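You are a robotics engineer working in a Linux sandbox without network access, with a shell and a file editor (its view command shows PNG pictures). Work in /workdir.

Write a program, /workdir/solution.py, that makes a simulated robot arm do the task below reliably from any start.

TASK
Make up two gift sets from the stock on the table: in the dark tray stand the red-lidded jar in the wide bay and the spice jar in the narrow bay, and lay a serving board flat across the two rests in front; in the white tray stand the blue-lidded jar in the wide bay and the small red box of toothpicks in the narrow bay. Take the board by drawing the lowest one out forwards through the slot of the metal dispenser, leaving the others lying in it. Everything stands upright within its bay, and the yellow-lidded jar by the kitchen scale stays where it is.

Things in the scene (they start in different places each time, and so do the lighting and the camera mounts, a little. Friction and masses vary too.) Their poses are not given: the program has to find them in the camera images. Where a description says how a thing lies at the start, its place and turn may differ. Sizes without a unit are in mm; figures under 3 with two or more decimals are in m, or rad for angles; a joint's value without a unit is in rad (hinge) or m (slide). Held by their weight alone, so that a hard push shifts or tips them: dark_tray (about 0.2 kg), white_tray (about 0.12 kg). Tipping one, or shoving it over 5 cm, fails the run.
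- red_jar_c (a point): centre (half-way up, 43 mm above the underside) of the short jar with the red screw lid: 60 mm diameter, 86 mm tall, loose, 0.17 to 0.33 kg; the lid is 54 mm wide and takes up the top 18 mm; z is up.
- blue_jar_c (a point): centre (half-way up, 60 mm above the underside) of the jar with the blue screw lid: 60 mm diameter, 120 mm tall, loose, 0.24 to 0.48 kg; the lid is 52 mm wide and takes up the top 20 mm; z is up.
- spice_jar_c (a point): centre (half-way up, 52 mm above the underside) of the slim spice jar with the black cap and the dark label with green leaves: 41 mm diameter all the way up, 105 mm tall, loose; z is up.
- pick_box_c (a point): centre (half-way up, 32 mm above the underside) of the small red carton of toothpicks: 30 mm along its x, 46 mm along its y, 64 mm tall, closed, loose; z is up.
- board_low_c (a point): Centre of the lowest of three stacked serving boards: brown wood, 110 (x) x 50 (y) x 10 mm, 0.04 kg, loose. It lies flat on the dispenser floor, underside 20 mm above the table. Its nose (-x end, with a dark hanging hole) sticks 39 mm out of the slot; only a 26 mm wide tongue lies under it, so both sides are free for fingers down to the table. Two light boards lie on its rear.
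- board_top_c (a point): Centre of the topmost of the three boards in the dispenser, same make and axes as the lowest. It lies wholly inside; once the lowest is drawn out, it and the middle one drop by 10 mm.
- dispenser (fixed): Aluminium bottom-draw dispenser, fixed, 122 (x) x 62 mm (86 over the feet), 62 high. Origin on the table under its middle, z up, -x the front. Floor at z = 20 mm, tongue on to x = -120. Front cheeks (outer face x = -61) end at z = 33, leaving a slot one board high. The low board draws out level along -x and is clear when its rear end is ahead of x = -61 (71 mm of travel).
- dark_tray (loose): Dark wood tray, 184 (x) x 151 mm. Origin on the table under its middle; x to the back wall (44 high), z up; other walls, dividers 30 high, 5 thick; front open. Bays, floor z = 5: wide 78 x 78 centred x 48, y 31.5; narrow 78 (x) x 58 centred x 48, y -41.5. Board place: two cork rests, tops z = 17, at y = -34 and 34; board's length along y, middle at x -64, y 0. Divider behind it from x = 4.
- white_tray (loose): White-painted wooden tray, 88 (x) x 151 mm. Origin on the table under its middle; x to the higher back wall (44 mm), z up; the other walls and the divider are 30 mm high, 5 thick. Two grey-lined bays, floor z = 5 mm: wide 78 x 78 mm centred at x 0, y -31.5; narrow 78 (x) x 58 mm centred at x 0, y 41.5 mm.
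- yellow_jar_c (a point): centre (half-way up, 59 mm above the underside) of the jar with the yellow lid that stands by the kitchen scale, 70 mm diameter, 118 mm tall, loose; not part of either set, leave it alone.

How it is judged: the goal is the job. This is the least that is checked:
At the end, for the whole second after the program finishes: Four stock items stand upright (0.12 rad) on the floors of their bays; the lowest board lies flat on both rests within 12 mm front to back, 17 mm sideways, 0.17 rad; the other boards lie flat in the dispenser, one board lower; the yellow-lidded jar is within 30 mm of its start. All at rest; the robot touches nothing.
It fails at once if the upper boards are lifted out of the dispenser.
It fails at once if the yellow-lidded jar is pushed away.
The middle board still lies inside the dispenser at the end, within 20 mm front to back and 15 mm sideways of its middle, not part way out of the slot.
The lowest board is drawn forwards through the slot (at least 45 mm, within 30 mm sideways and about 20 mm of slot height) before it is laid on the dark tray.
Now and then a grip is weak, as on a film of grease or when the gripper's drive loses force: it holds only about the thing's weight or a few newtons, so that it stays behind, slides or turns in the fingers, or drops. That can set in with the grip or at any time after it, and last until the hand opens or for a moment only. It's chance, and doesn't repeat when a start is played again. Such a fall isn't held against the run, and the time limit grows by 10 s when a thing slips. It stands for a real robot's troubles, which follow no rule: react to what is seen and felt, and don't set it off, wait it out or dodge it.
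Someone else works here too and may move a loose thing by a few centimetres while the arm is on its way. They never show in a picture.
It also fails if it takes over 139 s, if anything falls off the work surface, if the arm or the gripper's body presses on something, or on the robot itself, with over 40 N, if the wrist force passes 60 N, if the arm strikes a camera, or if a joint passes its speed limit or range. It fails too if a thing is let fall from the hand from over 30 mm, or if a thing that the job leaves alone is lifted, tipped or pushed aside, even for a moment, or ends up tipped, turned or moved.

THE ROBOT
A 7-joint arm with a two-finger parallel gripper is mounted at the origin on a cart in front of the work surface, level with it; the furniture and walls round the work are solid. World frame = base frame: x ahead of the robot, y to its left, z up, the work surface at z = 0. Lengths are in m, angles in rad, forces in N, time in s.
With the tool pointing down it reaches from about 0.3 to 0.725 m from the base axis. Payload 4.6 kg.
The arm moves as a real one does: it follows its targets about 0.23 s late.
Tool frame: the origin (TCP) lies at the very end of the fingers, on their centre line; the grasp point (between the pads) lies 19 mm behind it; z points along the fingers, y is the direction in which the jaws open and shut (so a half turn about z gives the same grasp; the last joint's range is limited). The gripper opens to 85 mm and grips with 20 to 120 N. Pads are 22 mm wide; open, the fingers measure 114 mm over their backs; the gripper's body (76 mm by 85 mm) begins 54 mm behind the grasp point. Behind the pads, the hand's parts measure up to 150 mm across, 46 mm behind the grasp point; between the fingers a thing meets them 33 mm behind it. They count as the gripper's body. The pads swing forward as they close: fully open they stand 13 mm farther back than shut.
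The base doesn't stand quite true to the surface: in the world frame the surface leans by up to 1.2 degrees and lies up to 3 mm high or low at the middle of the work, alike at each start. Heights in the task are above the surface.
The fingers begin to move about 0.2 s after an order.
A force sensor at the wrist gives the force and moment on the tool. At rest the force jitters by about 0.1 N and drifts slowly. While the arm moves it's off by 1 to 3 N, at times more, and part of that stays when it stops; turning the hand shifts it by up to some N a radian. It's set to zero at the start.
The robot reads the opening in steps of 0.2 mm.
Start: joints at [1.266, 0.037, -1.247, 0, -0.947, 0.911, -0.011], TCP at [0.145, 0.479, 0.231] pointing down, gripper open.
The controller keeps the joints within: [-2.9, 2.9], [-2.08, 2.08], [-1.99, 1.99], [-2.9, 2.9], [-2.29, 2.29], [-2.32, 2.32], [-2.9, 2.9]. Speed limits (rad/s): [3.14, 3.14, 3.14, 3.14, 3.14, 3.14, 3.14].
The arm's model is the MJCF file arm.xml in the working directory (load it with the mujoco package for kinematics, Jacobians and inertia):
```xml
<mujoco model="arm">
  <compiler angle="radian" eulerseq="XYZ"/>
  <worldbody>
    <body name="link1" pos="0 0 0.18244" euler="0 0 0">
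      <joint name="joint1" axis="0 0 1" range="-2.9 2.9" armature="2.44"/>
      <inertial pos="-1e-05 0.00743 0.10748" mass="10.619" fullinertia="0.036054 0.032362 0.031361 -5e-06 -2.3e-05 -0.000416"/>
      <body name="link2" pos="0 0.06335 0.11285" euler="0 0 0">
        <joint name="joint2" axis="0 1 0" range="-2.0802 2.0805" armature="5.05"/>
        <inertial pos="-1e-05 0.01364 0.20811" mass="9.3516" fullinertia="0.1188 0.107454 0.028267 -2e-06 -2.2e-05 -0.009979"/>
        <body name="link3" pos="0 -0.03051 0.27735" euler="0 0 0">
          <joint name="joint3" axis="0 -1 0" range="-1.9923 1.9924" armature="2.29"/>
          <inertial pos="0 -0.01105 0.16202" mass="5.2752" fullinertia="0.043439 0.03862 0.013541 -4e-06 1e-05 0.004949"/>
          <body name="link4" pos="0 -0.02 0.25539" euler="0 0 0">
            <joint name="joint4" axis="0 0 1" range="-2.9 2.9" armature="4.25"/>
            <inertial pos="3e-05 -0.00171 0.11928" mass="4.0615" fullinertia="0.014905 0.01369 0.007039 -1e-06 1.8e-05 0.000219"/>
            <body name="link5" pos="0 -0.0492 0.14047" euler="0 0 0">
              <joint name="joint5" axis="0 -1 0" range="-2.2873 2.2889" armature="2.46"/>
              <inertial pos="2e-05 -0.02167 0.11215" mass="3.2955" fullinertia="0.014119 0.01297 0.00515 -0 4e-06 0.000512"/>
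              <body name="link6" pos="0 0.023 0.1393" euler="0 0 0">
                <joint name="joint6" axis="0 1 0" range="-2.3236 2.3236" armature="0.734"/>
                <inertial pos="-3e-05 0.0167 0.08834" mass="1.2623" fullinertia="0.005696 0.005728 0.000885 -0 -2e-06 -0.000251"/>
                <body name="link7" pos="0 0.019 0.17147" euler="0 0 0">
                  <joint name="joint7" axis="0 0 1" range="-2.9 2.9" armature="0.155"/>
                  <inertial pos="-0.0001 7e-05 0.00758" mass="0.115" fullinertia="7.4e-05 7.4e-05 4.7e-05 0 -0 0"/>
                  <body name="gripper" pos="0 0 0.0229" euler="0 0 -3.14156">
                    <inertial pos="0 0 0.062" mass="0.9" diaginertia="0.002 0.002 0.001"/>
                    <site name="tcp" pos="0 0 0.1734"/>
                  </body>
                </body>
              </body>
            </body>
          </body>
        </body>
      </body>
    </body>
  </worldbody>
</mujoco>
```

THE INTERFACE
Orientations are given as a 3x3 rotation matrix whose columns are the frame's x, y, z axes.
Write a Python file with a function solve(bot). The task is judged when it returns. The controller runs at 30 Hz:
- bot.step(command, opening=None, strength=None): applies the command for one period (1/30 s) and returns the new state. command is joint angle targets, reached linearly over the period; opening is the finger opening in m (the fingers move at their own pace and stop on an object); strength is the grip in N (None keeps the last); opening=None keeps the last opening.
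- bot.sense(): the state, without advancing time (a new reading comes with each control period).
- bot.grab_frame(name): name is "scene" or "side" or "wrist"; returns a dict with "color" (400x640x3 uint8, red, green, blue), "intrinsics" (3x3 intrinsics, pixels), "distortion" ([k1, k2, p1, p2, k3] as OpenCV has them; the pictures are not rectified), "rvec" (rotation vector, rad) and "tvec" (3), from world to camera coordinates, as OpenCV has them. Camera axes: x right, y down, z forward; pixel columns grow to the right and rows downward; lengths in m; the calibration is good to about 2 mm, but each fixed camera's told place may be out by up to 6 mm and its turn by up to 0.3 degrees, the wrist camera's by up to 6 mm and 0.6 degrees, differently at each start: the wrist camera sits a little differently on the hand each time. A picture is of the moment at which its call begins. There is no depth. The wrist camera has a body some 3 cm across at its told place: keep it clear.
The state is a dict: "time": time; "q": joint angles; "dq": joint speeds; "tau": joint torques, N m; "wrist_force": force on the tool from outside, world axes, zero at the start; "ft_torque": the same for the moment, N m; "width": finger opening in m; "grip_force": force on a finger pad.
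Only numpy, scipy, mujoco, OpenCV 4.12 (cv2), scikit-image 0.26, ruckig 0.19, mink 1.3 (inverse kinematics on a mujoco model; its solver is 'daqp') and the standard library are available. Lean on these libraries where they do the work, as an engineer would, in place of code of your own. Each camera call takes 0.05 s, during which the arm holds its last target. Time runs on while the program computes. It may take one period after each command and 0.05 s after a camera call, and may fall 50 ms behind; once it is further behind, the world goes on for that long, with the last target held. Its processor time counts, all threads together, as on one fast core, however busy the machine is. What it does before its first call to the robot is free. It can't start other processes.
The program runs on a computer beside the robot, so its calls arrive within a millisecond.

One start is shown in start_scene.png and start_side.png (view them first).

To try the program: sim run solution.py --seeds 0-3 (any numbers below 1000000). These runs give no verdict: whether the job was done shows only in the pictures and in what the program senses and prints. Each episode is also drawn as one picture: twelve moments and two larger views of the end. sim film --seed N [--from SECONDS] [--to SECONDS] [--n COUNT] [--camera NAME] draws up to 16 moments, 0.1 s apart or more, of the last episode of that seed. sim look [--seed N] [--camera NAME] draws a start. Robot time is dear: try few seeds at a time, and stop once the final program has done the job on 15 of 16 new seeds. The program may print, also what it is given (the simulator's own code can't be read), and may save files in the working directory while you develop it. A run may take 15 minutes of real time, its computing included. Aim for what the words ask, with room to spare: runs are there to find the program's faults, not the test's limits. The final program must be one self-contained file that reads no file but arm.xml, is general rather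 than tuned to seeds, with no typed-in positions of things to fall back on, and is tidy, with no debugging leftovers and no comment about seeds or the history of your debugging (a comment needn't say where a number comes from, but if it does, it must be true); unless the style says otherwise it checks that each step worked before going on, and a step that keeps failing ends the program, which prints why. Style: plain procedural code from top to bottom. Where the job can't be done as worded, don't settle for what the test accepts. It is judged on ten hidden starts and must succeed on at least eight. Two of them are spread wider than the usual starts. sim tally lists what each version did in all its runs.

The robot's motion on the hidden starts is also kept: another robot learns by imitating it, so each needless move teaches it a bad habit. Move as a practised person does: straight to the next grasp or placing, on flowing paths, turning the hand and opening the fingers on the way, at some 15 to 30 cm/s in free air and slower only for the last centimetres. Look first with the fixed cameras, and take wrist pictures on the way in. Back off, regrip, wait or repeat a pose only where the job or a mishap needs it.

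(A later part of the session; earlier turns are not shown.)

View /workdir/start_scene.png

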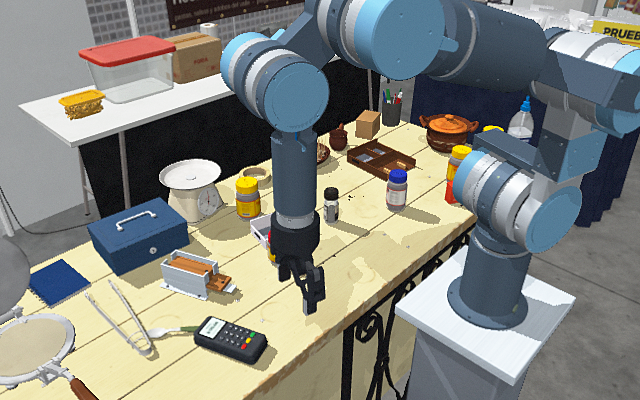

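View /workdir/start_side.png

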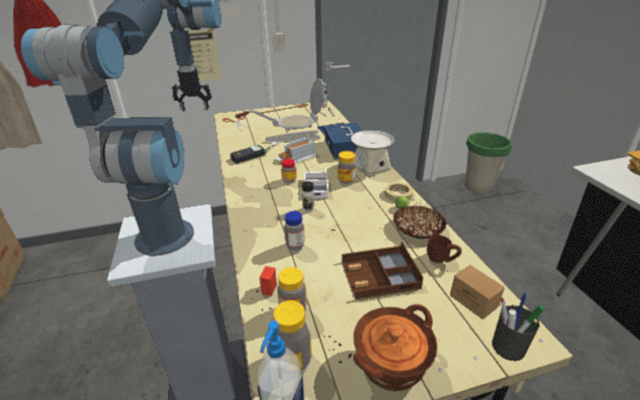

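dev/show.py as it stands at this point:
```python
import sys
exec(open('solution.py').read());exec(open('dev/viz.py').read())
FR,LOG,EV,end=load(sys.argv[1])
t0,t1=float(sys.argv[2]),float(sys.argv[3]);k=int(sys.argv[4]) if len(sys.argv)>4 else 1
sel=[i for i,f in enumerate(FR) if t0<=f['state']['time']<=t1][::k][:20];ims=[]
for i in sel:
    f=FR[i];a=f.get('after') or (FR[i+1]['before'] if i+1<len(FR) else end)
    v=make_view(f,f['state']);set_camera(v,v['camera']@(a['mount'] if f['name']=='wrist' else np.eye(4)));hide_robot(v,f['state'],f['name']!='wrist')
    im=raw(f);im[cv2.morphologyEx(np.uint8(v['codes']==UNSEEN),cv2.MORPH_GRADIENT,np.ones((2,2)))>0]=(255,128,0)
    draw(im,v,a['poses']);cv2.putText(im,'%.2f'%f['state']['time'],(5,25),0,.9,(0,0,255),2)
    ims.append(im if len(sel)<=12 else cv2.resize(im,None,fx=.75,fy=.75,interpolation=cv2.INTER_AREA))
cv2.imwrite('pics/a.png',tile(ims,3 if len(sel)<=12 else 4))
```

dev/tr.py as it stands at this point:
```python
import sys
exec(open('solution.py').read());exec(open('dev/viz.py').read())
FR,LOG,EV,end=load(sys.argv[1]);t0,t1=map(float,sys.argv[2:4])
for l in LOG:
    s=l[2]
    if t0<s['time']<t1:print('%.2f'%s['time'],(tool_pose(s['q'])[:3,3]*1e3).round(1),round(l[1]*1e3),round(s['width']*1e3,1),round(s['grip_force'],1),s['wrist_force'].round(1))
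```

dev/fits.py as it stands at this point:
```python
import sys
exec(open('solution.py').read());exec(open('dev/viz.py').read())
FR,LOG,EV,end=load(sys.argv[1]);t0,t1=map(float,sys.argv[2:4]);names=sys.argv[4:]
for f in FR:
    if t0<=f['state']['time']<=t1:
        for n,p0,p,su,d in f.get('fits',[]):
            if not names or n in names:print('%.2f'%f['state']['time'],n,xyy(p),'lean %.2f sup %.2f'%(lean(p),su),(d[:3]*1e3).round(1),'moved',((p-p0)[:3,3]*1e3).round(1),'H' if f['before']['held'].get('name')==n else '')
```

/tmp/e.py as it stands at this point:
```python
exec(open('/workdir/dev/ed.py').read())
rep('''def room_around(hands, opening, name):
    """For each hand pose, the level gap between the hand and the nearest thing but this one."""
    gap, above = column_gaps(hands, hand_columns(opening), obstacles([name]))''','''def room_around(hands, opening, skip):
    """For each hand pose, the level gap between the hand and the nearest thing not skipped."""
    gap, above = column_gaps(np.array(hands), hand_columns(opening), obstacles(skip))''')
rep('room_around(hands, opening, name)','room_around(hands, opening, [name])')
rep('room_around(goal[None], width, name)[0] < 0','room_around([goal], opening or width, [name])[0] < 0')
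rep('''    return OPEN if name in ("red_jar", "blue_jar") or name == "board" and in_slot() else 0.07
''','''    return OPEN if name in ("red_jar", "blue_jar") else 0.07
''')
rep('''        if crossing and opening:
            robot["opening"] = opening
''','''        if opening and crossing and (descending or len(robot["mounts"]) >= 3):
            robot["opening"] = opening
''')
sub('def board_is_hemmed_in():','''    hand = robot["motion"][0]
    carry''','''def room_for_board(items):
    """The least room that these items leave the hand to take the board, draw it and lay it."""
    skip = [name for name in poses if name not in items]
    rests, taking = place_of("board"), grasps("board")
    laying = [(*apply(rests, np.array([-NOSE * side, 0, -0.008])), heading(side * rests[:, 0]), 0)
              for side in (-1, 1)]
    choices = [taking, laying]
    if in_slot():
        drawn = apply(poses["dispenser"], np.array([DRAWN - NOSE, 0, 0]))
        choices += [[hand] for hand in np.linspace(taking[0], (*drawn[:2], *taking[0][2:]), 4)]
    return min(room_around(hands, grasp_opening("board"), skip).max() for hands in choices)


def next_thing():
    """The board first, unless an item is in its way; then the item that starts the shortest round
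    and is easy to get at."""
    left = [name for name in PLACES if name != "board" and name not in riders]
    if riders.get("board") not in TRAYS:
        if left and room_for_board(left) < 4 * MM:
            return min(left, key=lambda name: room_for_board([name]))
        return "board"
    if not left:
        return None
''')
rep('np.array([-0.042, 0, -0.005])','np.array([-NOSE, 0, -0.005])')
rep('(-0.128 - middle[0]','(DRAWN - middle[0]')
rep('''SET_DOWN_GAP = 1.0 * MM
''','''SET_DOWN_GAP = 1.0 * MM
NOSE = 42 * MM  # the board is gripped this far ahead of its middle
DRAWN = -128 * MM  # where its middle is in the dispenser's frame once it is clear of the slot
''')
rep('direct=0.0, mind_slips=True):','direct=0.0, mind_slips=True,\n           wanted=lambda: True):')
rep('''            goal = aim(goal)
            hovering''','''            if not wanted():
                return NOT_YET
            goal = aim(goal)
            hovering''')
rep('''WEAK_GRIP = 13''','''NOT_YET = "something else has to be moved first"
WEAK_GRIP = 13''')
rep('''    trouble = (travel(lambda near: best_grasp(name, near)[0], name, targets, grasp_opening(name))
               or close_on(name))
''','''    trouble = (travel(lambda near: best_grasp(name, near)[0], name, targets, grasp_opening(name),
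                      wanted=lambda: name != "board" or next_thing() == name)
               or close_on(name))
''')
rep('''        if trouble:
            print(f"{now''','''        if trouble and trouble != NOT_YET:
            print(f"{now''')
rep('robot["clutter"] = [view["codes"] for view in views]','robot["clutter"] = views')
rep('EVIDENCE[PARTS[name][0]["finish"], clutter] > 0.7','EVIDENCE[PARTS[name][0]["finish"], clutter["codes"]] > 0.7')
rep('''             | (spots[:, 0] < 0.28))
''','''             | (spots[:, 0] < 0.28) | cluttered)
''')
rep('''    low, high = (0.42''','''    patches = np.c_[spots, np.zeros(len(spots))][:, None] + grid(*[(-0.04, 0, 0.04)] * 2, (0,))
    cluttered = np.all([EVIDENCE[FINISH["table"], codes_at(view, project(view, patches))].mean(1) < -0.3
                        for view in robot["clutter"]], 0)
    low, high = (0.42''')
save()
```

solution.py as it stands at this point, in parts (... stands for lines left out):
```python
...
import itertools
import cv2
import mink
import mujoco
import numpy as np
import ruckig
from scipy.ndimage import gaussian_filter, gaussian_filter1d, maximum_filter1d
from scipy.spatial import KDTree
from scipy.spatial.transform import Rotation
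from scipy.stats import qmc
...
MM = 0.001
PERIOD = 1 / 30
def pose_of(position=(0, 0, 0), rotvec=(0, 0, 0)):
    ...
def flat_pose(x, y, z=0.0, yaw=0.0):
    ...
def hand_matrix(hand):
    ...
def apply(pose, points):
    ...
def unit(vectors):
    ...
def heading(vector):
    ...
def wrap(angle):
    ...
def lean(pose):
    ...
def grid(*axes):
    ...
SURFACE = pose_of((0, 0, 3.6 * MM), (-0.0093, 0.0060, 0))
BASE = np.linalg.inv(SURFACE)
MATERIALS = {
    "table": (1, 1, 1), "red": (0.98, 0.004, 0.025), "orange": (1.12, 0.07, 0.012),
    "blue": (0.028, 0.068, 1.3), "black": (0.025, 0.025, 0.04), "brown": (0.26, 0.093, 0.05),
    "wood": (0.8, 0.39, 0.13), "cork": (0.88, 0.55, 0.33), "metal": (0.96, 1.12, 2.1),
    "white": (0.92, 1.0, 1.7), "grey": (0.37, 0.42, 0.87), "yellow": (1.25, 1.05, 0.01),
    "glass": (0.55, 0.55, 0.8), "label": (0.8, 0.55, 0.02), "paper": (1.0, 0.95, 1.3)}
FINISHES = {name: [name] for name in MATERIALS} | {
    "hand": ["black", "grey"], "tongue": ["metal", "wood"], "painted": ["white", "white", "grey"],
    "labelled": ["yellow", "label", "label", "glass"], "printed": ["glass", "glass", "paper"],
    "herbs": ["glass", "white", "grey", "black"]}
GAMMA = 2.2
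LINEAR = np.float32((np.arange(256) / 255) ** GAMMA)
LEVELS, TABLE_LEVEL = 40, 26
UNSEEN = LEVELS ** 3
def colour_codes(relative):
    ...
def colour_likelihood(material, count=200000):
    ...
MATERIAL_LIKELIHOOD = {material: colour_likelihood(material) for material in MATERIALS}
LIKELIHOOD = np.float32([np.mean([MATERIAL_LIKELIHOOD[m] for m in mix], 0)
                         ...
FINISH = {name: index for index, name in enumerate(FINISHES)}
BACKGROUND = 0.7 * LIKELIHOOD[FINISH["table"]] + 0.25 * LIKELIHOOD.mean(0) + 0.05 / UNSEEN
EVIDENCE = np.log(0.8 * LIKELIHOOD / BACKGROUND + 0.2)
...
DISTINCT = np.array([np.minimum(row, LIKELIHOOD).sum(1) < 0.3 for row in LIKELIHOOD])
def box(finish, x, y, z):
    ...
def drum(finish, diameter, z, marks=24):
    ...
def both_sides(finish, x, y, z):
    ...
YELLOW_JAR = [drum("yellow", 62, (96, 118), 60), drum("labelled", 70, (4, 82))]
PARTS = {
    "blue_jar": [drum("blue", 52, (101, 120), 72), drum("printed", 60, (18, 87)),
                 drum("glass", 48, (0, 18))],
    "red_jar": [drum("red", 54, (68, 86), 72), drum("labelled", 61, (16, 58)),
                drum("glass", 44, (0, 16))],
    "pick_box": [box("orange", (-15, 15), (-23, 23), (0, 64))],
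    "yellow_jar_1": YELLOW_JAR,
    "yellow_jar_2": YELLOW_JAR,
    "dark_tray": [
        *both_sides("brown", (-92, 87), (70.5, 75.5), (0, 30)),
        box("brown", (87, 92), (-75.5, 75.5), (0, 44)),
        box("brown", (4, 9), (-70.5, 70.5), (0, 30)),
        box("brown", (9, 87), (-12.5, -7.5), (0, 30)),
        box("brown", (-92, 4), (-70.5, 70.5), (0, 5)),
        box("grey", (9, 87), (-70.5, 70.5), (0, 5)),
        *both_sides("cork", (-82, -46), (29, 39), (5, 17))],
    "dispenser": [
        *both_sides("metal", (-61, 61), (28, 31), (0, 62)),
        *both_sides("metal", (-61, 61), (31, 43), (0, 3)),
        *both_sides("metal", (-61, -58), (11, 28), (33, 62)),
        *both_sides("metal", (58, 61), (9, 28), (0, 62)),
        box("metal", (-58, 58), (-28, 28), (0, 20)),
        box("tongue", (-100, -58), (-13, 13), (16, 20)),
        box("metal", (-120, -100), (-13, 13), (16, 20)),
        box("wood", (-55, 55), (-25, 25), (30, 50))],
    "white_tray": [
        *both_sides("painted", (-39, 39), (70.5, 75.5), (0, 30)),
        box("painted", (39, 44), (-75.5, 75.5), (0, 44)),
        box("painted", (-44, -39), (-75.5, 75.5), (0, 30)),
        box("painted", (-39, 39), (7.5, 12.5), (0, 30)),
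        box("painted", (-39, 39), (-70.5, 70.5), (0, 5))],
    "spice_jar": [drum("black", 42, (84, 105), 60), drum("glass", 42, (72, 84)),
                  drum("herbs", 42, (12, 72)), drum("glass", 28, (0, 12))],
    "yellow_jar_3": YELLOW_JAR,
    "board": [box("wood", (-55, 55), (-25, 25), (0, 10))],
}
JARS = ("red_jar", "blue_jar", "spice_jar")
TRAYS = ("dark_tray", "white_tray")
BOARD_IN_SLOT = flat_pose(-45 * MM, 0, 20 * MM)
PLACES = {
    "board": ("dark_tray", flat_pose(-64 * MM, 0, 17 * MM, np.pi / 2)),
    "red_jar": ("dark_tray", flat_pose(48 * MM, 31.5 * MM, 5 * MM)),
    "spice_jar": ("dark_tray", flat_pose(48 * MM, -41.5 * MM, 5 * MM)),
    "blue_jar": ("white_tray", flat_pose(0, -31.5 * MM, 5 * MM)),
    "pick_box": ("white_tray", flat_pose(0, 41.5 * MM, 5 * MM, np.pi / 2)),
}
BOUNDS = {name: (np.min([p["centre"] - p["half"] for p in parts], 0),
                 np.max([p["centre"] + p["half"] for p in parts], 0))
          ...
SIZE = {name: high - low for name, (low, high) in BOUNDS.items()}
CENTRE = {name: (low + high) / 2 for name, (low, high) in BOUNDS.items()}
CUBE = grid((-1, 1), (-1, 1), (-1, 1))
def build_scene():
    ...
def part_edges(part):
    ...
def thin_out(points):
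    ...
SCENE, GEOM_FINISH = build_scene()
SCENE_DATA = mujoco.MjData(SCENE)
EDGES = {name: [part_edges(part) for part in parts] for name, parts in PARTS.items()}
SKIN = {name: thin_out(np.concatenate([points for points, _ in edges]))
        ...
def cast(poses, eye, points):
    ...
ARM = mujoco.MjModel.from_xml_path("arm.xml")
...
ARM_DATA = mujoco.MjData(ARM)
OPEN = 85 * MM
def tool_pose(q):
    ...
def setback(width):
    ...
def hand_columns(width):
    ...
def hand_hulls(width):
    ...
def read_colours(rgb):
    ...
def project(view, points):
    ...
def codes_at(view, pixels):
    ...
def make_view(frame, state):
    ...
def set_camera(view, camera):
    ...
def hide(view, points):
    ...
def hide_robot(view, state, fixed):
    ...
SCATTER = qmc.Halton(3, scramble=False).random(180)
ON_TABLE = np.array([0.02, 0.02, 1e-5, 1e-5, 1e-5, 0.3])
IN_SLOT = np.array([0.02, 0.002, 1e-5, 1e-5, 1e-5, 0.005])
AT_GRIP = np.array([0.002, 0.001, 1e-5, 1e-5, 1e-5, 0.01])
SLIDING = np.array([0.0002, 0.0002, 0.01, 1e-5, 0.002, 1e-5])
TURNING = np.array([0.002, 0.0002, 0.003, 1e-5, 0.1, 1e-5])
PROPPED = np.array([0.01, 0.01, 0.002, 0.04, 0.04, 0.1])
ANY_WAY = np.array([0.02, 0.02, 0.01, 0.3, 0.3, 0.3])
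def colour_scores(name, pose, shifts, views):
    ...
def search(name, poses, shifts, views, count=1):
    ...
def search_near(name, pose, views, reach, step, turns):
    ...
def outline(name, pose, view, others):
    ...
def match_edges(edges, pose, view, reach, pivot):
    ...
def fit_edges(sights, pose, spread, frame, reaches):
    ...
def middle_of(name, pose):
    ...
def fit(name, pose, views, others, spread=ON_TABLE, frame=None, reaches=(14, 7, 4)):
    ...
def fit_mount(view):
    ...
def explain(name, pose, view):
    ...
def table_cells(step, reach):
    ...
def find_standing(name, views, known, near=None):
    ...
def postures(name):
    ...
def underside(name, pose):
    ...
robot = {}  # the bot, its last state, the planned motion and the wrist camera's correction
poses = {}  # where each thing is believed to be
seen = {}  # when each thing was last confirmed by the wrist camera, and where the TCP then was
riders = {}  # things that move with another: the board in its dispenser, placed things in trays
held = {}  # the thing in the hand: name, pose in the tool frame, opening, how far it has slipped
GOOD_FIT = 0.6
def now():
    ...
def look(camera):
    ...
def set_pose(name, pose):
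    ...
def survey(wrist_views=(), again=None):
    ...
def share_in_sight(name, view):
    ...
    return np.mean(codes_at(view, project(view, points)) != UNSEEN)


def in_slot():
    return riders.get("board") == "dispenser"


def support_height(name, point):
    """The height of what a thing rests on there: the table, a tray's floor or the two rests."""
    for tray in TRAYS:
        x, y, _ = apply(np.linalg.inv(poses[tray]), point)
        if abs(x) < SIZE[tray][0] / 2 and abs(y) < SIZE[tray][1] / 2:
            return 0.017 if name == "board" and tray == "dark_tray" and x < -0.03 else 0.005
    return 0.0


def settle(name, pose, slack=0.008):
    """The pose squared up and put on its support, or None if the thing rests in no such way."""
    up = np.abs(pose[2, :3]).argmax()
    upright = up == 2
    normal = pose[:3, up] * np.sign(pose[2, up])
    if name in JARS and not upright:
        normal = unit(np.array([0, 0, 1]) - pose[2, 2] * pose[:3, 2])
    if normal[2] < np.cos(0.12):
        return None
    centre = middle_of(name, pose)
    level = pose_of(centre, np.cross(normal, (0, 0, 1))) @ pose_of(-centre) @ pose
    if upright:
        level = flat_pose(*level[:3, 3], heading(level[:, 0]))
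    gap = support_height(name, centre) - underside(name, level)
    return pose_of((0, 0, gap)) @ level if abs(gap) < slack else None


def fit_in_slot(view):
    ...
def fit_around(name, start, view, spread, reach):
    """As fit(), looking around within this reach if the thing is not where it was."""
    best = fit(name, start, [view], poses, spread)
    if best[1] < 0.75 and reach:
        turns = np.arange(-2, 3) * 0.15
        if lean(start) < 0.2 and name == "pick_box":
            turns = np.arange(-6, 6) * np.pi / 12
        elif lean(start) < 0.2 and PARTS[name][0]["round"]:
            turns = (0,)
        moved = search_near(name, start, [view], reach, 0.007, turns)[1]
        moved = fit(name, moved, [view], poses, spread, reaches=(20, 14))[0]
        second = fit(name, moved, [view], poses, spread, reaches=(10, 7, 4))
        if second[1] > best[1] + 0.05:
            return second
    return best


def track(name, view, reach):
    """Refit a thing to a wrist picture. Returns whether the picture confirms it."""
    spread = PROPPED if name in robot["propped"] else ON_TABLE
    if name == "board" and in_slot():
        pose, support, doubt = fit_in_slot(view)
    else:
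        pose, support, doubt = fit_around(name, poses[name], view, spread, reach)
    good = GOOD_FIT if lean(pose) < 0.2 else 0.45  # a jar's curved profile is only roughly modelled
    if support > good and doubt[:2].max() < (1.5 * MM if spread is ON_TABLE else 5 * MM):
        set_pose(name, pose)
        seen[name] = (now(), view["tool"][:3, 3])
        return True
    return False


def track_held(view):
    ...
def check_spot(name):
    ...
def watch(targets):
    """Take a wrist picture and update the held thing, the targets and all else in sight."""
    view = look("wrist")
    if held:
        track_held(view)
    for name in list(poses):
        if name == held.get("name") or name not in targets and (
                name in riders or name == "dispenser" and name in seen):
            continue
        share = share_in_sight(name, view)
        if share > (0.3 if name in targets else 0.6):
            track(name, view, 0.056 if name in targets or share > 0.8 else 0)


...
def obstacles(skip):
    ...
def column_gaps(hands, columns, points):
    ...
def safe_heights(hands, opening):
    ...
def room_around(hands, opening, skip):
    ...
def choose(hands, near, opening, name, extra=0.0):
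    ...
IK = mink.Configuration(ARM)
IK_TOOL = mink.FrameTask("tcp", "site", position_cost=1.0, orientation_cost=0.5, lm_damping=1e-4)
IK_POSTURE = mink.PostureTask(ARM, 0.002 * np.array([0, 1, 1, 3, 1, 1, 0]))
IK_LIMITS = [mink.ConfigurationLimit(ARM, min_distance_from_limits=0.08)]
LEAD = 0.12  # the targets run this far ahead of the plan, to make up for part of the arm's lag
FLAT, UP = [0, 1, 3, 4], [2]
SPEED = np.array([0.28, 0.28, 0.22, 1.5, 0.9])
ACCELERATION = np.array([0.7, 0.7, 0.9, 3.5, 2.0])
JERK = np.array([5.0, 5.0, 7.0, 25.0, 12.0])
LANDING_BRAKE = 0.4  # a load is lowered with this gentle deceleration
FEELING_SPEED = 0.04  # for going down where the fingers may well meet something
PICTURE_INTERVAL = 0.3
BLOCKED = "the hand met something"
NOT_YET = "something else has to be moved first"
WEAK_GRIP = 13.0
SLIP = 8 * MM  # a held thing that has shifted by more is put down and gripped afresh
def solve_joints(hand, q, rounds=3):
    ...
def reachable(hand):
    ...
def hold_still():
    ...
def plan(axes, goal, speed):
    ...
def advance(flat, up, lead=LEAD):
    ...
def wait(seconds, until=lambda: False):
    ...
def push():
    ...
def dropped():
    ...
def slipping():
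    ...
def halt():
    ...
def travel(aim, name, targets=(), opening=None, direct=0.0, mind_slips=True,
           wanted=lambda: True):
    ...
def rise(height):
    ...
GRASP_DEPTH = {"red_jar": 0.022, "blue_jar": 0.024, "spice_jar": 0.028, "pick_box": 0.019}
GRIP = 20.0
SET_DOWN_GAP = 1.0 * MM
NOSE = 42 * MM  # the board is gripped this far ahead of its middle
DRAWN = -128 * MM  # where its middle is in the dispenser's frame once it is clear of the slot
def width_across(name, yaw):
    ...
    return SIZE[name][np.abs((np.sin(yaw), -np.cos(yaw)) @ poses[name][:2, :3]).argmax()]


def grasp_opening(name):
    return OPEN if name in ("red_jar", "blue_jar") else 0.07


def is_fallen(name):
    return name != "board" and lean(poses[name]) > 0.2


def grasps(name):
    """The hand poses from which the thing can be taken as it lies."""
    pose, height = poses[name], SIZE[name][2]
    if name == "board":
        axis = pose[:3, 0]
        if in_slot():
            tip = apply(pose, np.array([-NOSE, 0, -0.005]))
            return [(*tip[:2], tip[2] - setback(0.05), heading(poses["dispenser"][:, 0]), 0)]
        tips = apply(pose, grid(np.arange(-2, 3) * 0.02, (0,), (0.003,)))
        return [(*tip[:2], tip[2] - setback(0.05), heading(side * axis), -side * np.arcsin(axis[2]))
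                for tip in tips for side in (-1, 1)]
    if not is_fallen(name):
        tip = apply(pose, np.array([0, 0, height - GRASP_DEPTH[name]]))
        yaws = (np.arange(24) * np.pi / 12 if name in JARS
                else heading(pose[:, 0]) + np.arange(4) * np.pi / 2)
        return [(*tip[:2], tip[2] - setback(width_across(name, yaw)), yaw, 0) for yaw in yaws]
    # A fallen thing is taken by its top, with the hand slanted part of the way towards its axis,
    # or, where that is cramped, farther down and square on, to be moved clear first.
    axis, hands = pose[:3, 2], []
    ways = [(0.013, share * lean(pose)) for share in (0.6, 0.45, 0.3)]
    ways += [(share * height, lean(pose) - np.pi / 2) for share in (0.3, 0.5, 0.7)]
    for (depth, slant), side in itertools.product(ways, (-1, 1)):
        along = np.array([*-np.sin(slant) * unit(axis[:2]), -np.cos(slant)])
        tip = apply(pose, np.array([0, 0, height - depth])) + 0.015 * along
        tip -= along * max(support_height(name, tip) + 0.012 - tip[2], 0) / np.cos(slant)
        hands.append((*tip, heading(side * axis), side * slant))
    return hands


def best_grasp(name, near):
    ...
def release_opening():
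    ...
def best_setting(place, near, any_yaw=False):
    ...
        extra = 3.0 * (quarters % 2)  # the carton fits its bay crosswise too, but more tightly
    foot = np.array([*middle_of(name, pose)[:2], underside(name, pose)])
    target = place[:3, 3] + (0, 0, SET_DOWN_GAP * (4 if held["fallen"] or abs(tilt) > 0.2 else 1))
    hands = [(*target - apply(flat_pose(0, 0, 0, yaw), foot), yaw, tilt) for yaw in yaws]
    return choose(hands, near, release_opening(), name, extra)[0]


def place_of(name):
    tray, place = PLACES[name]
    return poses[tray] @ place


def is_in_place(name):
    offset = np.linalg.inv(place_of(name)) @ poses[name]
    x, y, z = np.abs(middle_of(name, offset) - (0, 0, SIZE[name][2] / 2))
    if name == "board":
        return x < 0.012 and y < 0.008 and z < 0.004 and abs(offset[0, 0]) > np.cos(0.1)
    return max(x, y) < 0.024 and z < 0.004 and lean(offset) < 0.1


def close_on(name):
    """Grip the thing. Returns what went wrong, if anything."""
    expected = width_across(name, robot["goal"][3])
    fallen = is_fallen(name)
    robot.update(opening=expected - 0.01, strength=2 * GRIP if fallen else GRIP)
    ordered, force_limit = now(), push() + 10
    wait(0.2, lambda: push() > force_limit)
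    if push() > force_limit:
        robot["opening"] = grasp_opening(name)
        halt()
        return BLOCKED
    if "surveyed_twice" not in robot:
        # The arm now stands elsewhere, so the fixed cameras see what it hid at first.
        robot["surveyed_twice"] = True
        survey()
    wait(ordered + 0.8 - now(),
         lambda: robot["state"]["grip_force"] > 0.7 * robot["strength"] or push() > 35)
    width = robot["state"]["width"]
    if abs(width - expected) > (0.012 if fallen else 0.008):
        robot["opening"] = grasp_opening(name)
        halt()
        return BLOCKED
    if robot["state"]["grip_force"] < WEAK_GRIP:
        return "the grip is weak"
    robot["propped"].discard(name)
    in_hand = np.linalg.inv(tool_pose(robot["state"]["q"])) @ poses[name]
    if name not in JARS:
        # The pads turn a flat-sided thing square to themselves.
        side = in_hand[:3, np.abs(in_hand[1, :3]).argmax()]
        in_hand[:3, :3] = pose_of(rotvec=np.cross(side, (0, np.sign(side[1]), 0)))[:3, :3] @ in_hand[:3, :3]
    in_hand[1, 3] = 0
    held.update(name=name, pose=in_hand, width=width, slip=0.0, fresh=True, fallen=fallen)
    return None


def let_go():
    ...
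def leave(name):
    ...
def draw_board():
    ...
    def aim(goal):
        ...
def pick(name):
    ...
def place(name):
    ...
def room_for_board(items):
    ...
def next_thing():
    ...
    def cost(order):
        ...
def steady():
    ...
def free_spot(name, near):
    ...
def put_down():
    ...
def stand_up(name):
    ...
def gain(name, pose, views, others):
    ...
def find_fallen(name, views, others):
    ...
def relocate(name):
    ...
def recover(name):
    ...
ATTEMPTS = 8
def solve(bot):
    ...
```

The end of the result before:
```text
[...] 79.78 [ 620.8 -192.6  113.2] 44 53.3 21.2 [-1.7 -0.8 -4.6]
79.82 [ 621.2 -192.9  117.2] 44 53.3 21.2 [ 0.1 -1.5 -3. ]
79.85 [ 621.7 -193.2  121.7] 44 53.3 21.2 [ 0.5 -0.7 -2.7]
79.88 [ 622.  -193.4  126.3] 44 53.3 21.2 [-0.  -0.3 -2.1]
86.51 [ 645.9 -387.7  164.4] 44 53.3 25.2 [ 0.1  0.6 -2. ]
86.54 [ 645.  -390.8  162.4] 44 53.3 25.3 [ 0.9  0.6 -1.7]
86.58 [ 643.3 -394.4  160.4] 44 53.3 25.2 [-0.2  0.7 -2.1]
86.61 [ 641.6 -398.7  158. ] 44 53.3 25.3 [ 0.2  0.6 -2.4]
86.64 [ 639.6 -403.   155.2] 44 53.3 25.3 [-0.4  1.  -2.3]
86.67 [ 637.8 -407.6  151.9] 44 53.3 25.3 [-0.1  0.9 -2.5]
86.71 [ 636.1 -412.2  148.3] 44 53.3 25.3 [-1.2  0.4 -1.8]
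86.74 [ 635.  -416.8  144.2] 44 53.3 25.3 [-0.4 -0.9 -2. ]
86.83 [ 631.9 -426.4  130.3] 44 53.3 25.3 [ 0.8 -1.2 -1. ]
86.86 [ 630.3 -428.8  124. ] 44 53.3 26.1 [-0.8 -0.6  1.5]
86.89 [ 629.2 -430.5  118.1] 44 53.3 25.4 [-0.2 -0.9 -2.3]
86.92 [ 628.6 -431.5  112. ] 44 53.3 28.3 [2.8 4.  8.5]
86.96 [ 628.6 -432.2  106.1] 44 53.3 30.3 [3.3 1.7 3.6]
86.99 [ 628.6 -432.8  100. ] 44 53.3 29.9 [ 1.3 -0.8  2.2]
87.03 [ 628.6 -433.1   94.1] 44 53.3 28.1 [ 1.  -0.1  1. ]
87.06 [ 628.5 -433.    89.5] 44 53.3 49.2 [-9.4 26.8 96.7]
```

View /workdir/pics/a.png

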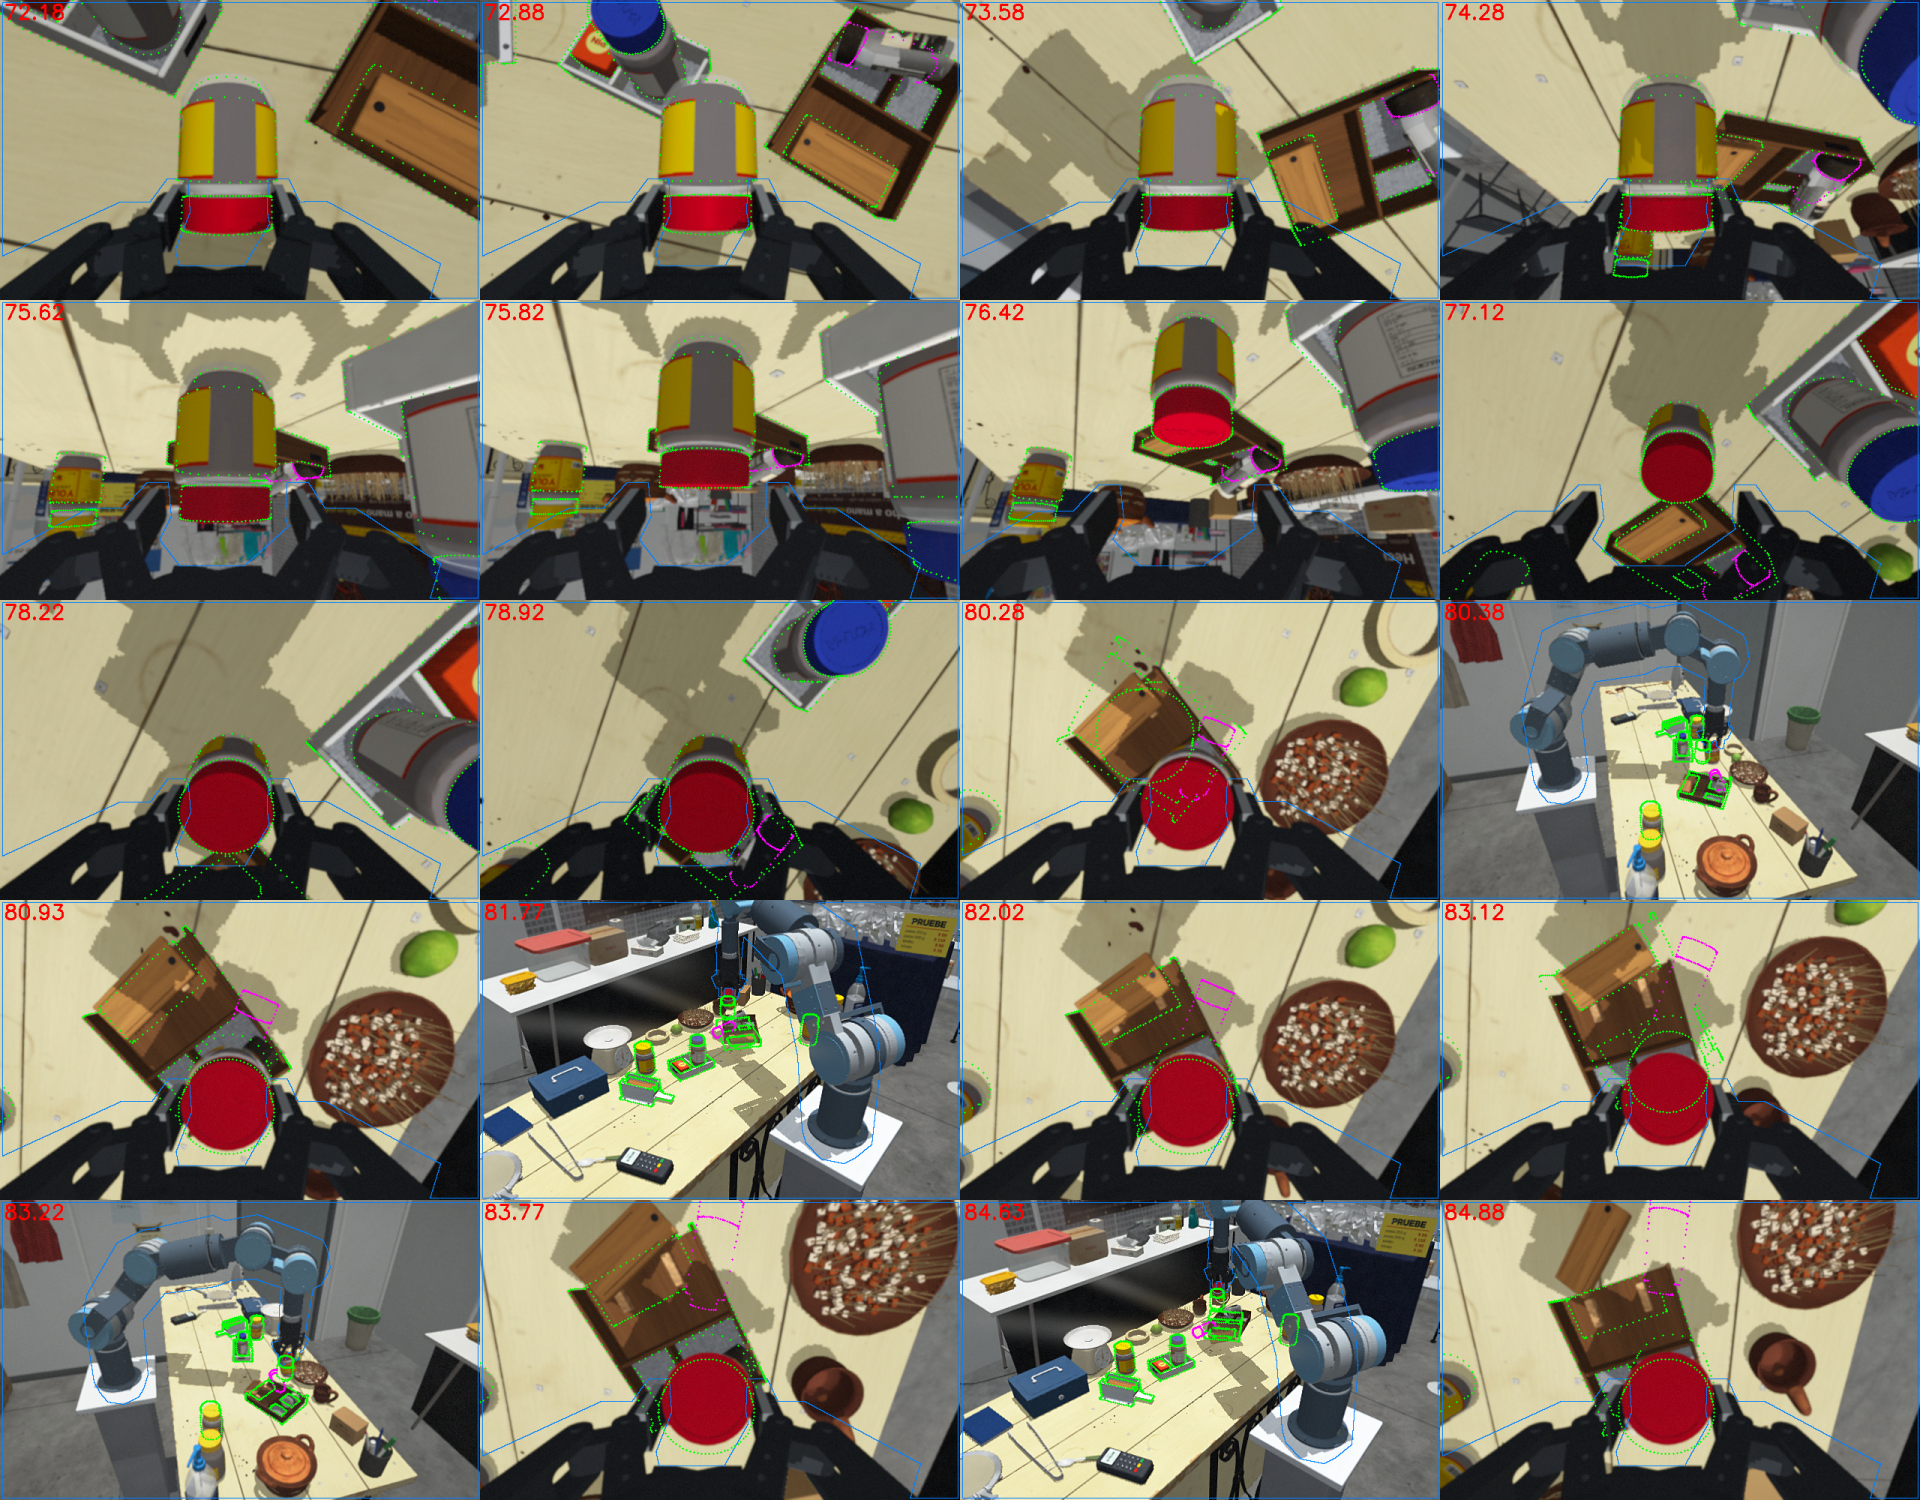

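```bash
cd /workdir && cat > /tmp/e.py <<'E'
exec(open('/workdir/dev/ed.py').read())
rep('''    """The board first, unless an item is in its way; then the item that starts the shortest round
    and is easy to get at."""
    left = [name for name in PLACES if name != "board" and name not in riders]
''','''    """A fallen item first, then the board, unless an item is in its way; then the item that starts
    the shortest round and is easy to get at."""
    left = [name for name in PLACES if name != "board" and name not in riders]
    hand = robot["motion"][0]
    if fallen := [name for name in left if is_fallen(name)]:
        return min(fallen, key=lambda name: best_grasp(name, hand)[1])
''')
rep('''        return None
    hand = robot["motion"][0]
    carry''','''        return None
    carry''')
rep('''    good = GOOD_FIT if lean(pose) < 0.2 else 0.45  # a jar's curved profile is only roughly modelled
''','''    side_on = abs(pose[:3, 2] @ view["tool"][:3, 2]) < 0.9
    good = 0.45 if side_on else GOOD_FIT  # a jar's curved profile is only roughly modelled
''')
save()
E
python /tmp/e.py; python dev/show.py sabE 17.2 33 4; python dev/tr.py sabE 19.2 19.9;python dev/tr.py sabE 22.5 23.2; python dev/fits.py sabE 31.5 33.5 board
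```

View /workdir/pics/a.png

```text
19.23 [ 477.2 -184.    16.5] 40 40.3 0.1 [0.6 1.2 0.5]
19.27 [ 477.2 -184.    16.5] 40 40.1 0.1 [0.6 0.9 0.2]
19.30 [ 477.2 -184.    16.4] 40 39.9 0.1 [0.4 1.1 0.7]
19.33 [ 477.2 -184.    16.4] 40 39.9 0.1 [0.5 1.4 0.4]
19.37 [ 477.2 -184.    16.4] 40 39.9 0.1 [0.6 1.3 0.6]
19.40 [ 477.1 -184.    16.3] 40 39.9 0.1 [0.6 1.1 0.5]
19.43 [ 477.1 -184.    16.3] 40 39.9 0.1 [0.4 1.1 0.5]
19.47 [ 477.1 -184.    16.3] 40 39.9 0.1 [0.9 1.2 0.6]
19.50 [ 477.1 -184.    16.3] 40 39.9 0.1 [0.6 1.2 0.6]
19.53 [ 477.1 -184.    16.2] 40 39.9 0.1 [0.4 1.2 0.5]
19.57 [ 477.1 -184.    16.2] 40 39.9 0.1 [0.6 1.3 0.6]
19.60 [ 477.1 -184.    16.2] 40 39.9 0.1 [0.7 1.2 0.4]
19.63 [ 477.1 -184.    16.2] 70 39.9 0.1 [0.4 1.3 0.6]
19.67 [ 477.  -184.    16.2] 70 39.9 0.1 [0.8 1.2 0.5]
19.70 [ 477.1 -184.    16.2] 70 39.9 0.1 [0.7 1.2 0.4]
19.73 [ 477.  -184.    16.2] 70 39.9 0.1 [0.5 1.2 0.4]
19.77 [ 477.1 -184.    16.2] 70 39.9 0.1 [0.9 1.2 0.5]
19.80 [ 477.  -184.    16.2] 70 39.9 0.1 [0.7 1.4 0.1]
19.83 [ 477.1 -184.    16.4] 70 43.6 0.0 [ 1.   1.4 -0.4]
19.87 [ 477.1 -184.    17.4] 70 48.3 0.0 [ 0.6  1.5 -0.5]
22.53 [ 496.6 -189.1   16.5] 40 40.3 0.0 [ 0.7  1.2 -0.2]
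22.57 [ 496.6 -189.    16.5] 40 40.1 0.0 [0.9 1.  0.2]
22.60 [ 496.5 -189.    16.4] 40 39.9 0.0 [ 0.6  1.1 -0. ]
22.63 [ 496.5 -189.    16.4] 40 39.9 0.0 [0.5 1.3 0. ]
22.67 [ 496.5 -189.    16.3] 40 39.9 0.0 [ 0.4  1.4 -0.2]
22.70 [ 496.5 -189.    16.3] 40 39.9 0.0 [ 0.6  1.4 -0.3]
22.73 [ 496.5 -189.    16.3] 40 39.9 0.0 [ 0.6  1.1 -0.3]
22.77 [ 496.4 -189.    16.3] 40 39.9 0.0 [0.3 0.9 0.1]
22.80 [ 496.4 -189.    16.3] 40 39.9 0.0 [ 0.2  1.1 -0.2]
22.83 [ 496.4 -189.    16.2] 40 39.9 0.0 [0.6 1.  0. ]
22.87 [ 496.4 -189.    16.2] 40 39.9 0.0 [ 0.8  1.2 -0.1]
22.90 [ 496.4 -189.    16.2] 40 39.9 0.0 [ 0.5  1.  -0.1]
22.93 [ 496.4 -189.    16.2] 40 39.9 0.0 [0.5 0.8 0. ]
22.97 [ 496.4 -189.    16.2] 70 39.9 0.0 [0.3 1.  0. ]
23.00 [ 496.4 -189.    16.2] 70 39.9 0.0 [ 0.6  1.1 -0.1]
23.03 [ 496.4 -189.    16.2] 70 39.9 0.0 [0.6 0.9 0.1]
23.07 [ 496.4 -189.    16.2] 70 39.9 0.0 [ 0.3  1.2 -0. ]
23.10 [ 496.4 -189.    16.2] 70 39.9 0.0 [ 0.5  1.2 -0.3]
23.13 [ 496.4 -189.    16.4] 70 39.9 0.0 [ 0.3  1.2 -0.6]
23.17 [ 496.4 -189.    17.4] 70 43.6 0.0 [ 0.2  1.  -0.8]
31.55 board [ 489.9 -169.   134.8  -60. ] lean 0.01 sup 0.55 [0.2 0.2 0.2] moved [-0.  0.  0.] H
31.55 board [ 489.8 -168.8  137.   -60. ] lean 0.01 sup 0.89 [0.7 0.2 1.9] moved [-0.2  0.3  2.2] H
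31.90 board [ 496.1 -171.4   86.8  -88.9] lean 0.01 sup 0.60 [0.2 0.2 0.2] moved [-0.   0.1  0. ] H
31.90 board [ 496.1 -170.9   87.7  -88.9] lean 0.01 sup 0.83 [0.8 0.2 2.2] moved [-0.   0.5  0.9] H
32.72 board [ 491.8 -178.6   17.  -101.2] lean 0.00 sup 0.53 [0.8 0.4 0. ] moved [-0.8  0.8  0. ] 
32.72 board [ 492.4 -179.9   17.  -100.9] lean 0.00 sup 0.72 [0.7 0.4 0. ] moved [-0.3 -0.5  0. ] 
32.72 board [ 491.8 -178.6   17.  -101.2] lean 0.00 sup 0.59 [0.8 0.4 0. ] moved [-0.6  1.3  0. ] 
32.87 board [ 491.8 -178.9   17.  -101.3] lean 0.00 sup 0.60 [0.6 0.4 0. ] moved [-0.8  0.5  0. ] 
32.87 board [ 492.5 -180.4   17.  -101.5] lean 0.00 sup 0.77 [0.5 0.4 0. ] moved [-0.1  6.   0. ] 
32.87 board [ 491.8 -178.9   17.  -101.3] lean 0.00 sup 0.60 [0.6 0.4 0. ] moved [-0.6  1.5  0. ] 
32.92 board [ 491.7 -179.    17.  -101.2] lean 0.00 sup 0.62 [0.5 0.4 0. ] moved [-0.9  0.4  0. ] 
32.92 board [ 492.2 -180.3   17.  -100.8] lean 0.00 sup 0.68 [0.5 0.4 0. ] moved [-0.4 -0.9 -0. ] 
32.92 board [ 491.7 -178.9   17.  -101.2] lean 0.00 sup 0.59 [0.5 0.4 0. ] moved [-0.5  1.4  0. ]
```

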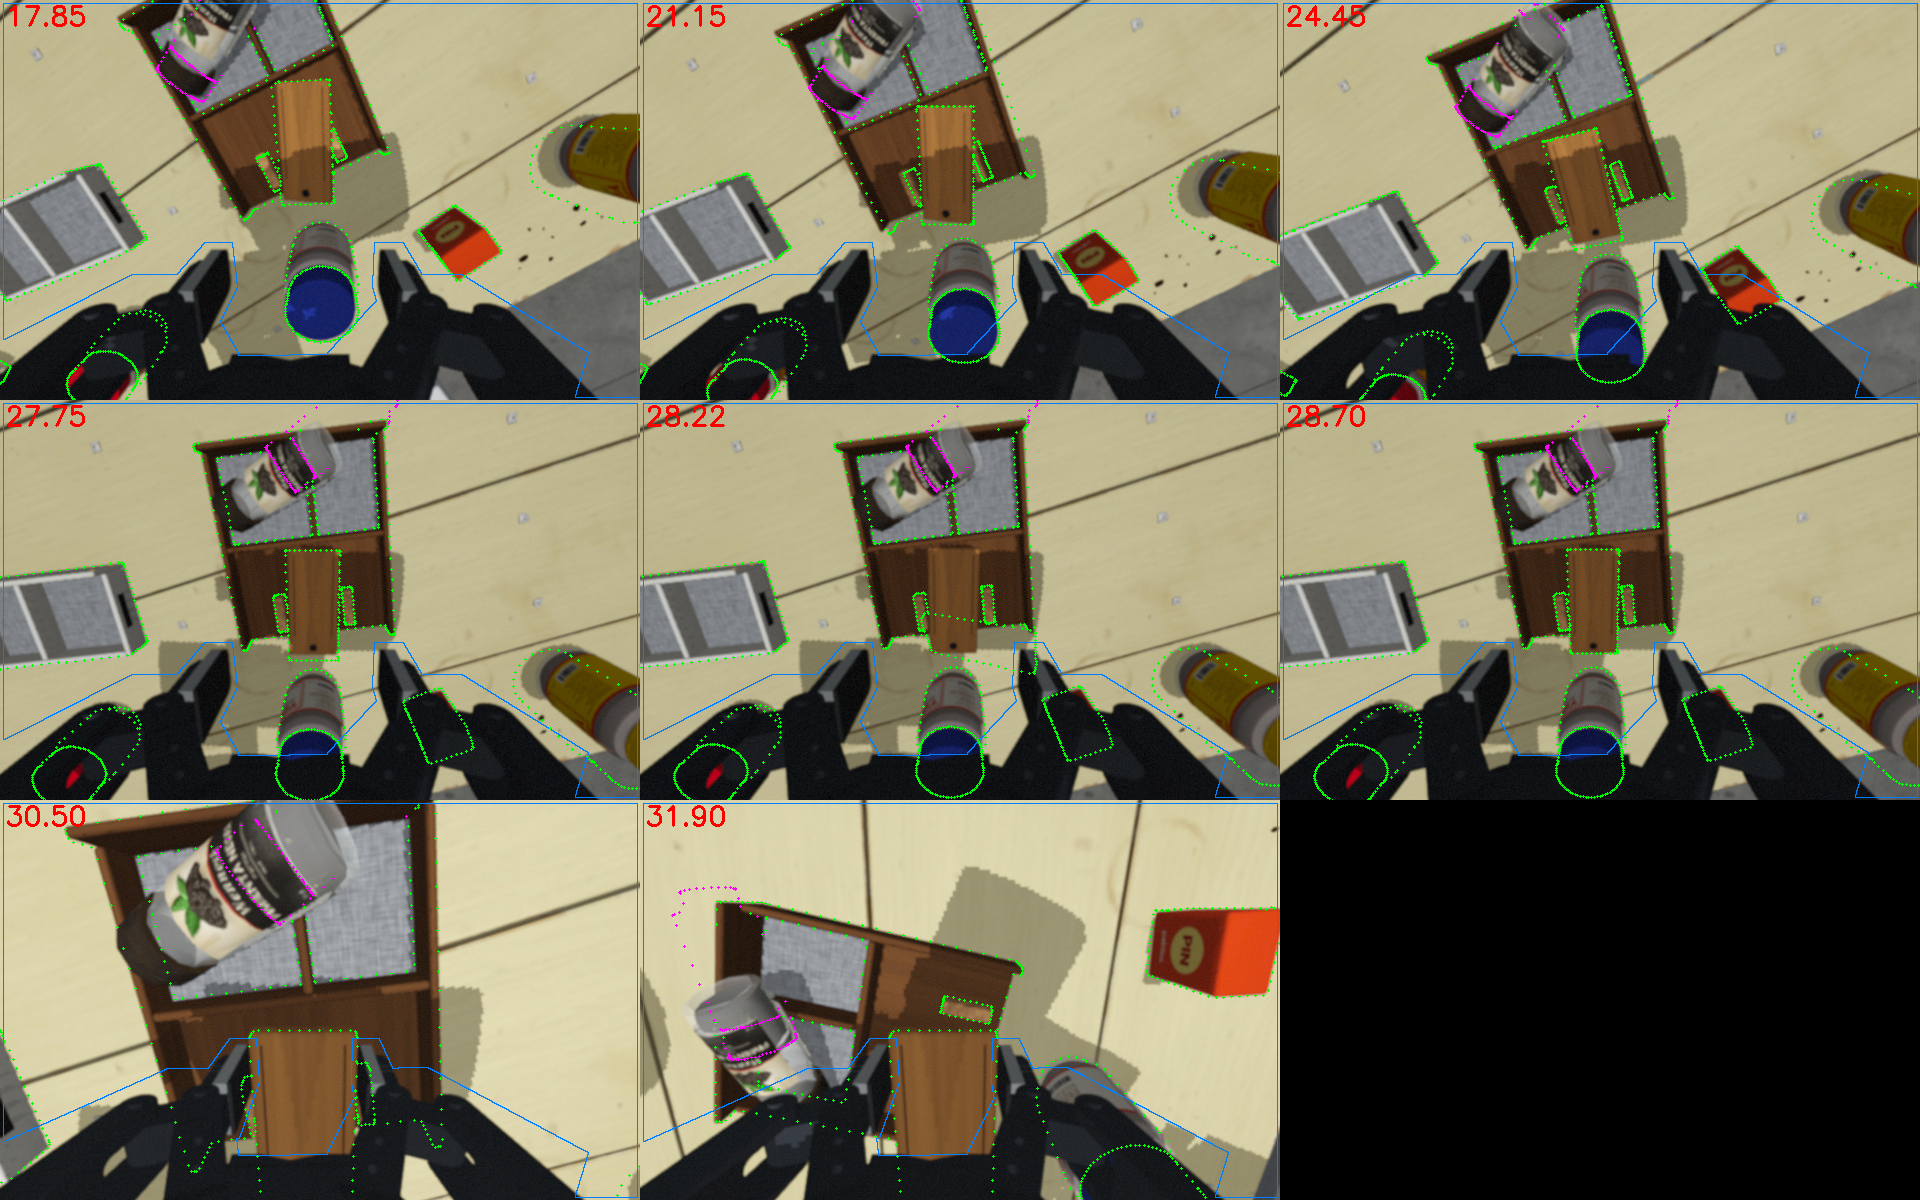

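```bash
cd /workdir && cat > /tmp/e.py <<'E'
exec(open('/workdir/dev/ed.py').read())
sub('def support_height(','def settle(','''def support_height(name, pose):
    """The height of what the thing rests on there: the table, a tray's floor or the two rests."""
    if name == "board":
        rests = apply(np.linalg.inv(pose) @ place_of(name), grid((-0.034, 0.034), (0,), (0,)))
        if (np.abs(rests[:, :2]) < (0.058, 0.03)).all():
            return 0.017
    for tray in TRAYS:
        x, y, _ = apply(np.linalg.inv(poses[tray]), middle_of(name, pose))
        if abs(x) < SIZE[tray][0] / 2 and abs(y) < SIZE[tray][1] / 2:
            return 0.005
    return 0.0


''')
rep('support_height(name, centre)','support_height(name, level)')
rep('support_height(name, tip)','support_height(name, pose)')
sub('def place_of(name):','def is_in_place','')
rep('''def support_height(''','''def is_fallen(name):
    return name != "board" and lean(poses[name]) > 0.2


def place_of(name):
    tray, place = PLACES[name]
    return poses[tray] @ place


def support_height(''')
rep('''def is_fallen(name):
    return name != "board" and lean(poses[name]) > 0.2


def grasps''','def grasps')
rep('''    if best[1] < 0.75 and reach:
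        turns = np.arange(-2, 3) * 0.15
        if lean(start) < 0.2 and name == "pick_box":
            turns = np.arange(-6, 6) * np.pi / 12
        elif lean(start) < 0.2 and PARTS[name][0]["round"]:
            turns = (0,)
''','''    if best[1] < 0.75 and reach and not is_fallen(name):
        turns = (0,) if PARTS[name][0]["round"] else np.arange(-2, 3) * 0.15
        if name == "pick_box":
            turns = np.arange(-6, 6) * np.pi / 12
''')
rep('''        if share > (0.3 if name in targets else 0.6):
            track(name, view, 0.056 if name in targets or share > 0.8 else 0)
''','''        if share > (0.3 if name in targets else 0.6 if name in seen else 0.45):
            track(name, view, 0.056 if name in targets or name not in seen or share > 0.8 else 0)
''')
rep('''        return BLOCKED
    if robot["state"]["grip_force"] < WEAK_GRIP''','''        return BLOCKED if width > expected else "the fingers closed on nothing"
    if robot["state"]["grip_force"] < WEAK_GRIP''')
save()
E
python /tmp/e.py; sim run dev/sab.py --seeds 12;  cp data/run_0191.pkl data/run_sabF.pkl;  sim run dev/rec.py --seeds 18-21
```

```text
seed 12: stopped at 11.38 s: the arm or the gripper's body pressed on something with over 40 N (arm wrist1 on jar_c_c1) (11.38 s, 0.9 s of it while the program computed)
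  peaks (forces smoothed over 0.04 s; joint_speed as a share of its limit): {'wrist_N': 12.86, 'joint_speed': 0.37}
  printed:
    toppled spice_jar [ 0.581 -0.223] 8.2
    8.2 s, spice_jar: sabotage
    key 0191
seed 12 drawn, picture: /workdir/pics/film_62_12.png
1 run
seed 18: ran (34.23 s, 0.66 s of it while the program computed)
  peaks (forces smoothed over 0.04 s; joint_speed as a share of its limit): {'wrist_N': 21.83, 'joint_speed': 0.37}; upsets: ['red_jar was moved 35 mm at 14.3 s']
  printed:
    9.7 s, board: the grip is failing
    16.0 s, board: it is not seen standing in its place
    Both gift sets are made up after 32.8 s.
    key 6941
seed 19: ran (29.09 s, 0.72 s of it while the program computed)
  peaks (forces smoothed over 0.04 s; joint_speed as a share of its limit): {'wrist_N': 20.4, 'joint_speed': 0.43}
  printed:
    4.1 s, board: the grip is failing
    Both gift sets are made up after 27.7 s.
    key 5700
seed 20: ran (29.5 s, 0.72 s of it while the program computed)
  peaks (forces smoothed over 0.04 s; joint_speed as a share of its limit): {'wrist_N': 18.02, 'joint_speed': 0.45}; upsets: ['red_jar was moved 26 mm at 5.0 s']
  printed:
    Both gift sets are made up after 28.1 s.
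    key 1693
seed 21: ran (27.71 s, 0.71 s of it while the program computed)
  peaks (forces smoothed over 0.04 s; joint_speed as a share of its limit): {'wrist_N': 19.17, 'joint_speed': 0.51}
  printed:
    3.3 s, board: the grip is weak
    Both gift sets are made up after 26.4 s.
    key 9282
seed 18 drawn, picture: /workdir/pics/film_66_18.png
seed 19 drawn, picture: /workdir/pics/film_66_19.png
seed 20 drawn, picture: /workdir/pics/film_66_20.png
seed 21 drawn, picture: /workdir/pics/film_66_21.png
4 run
```

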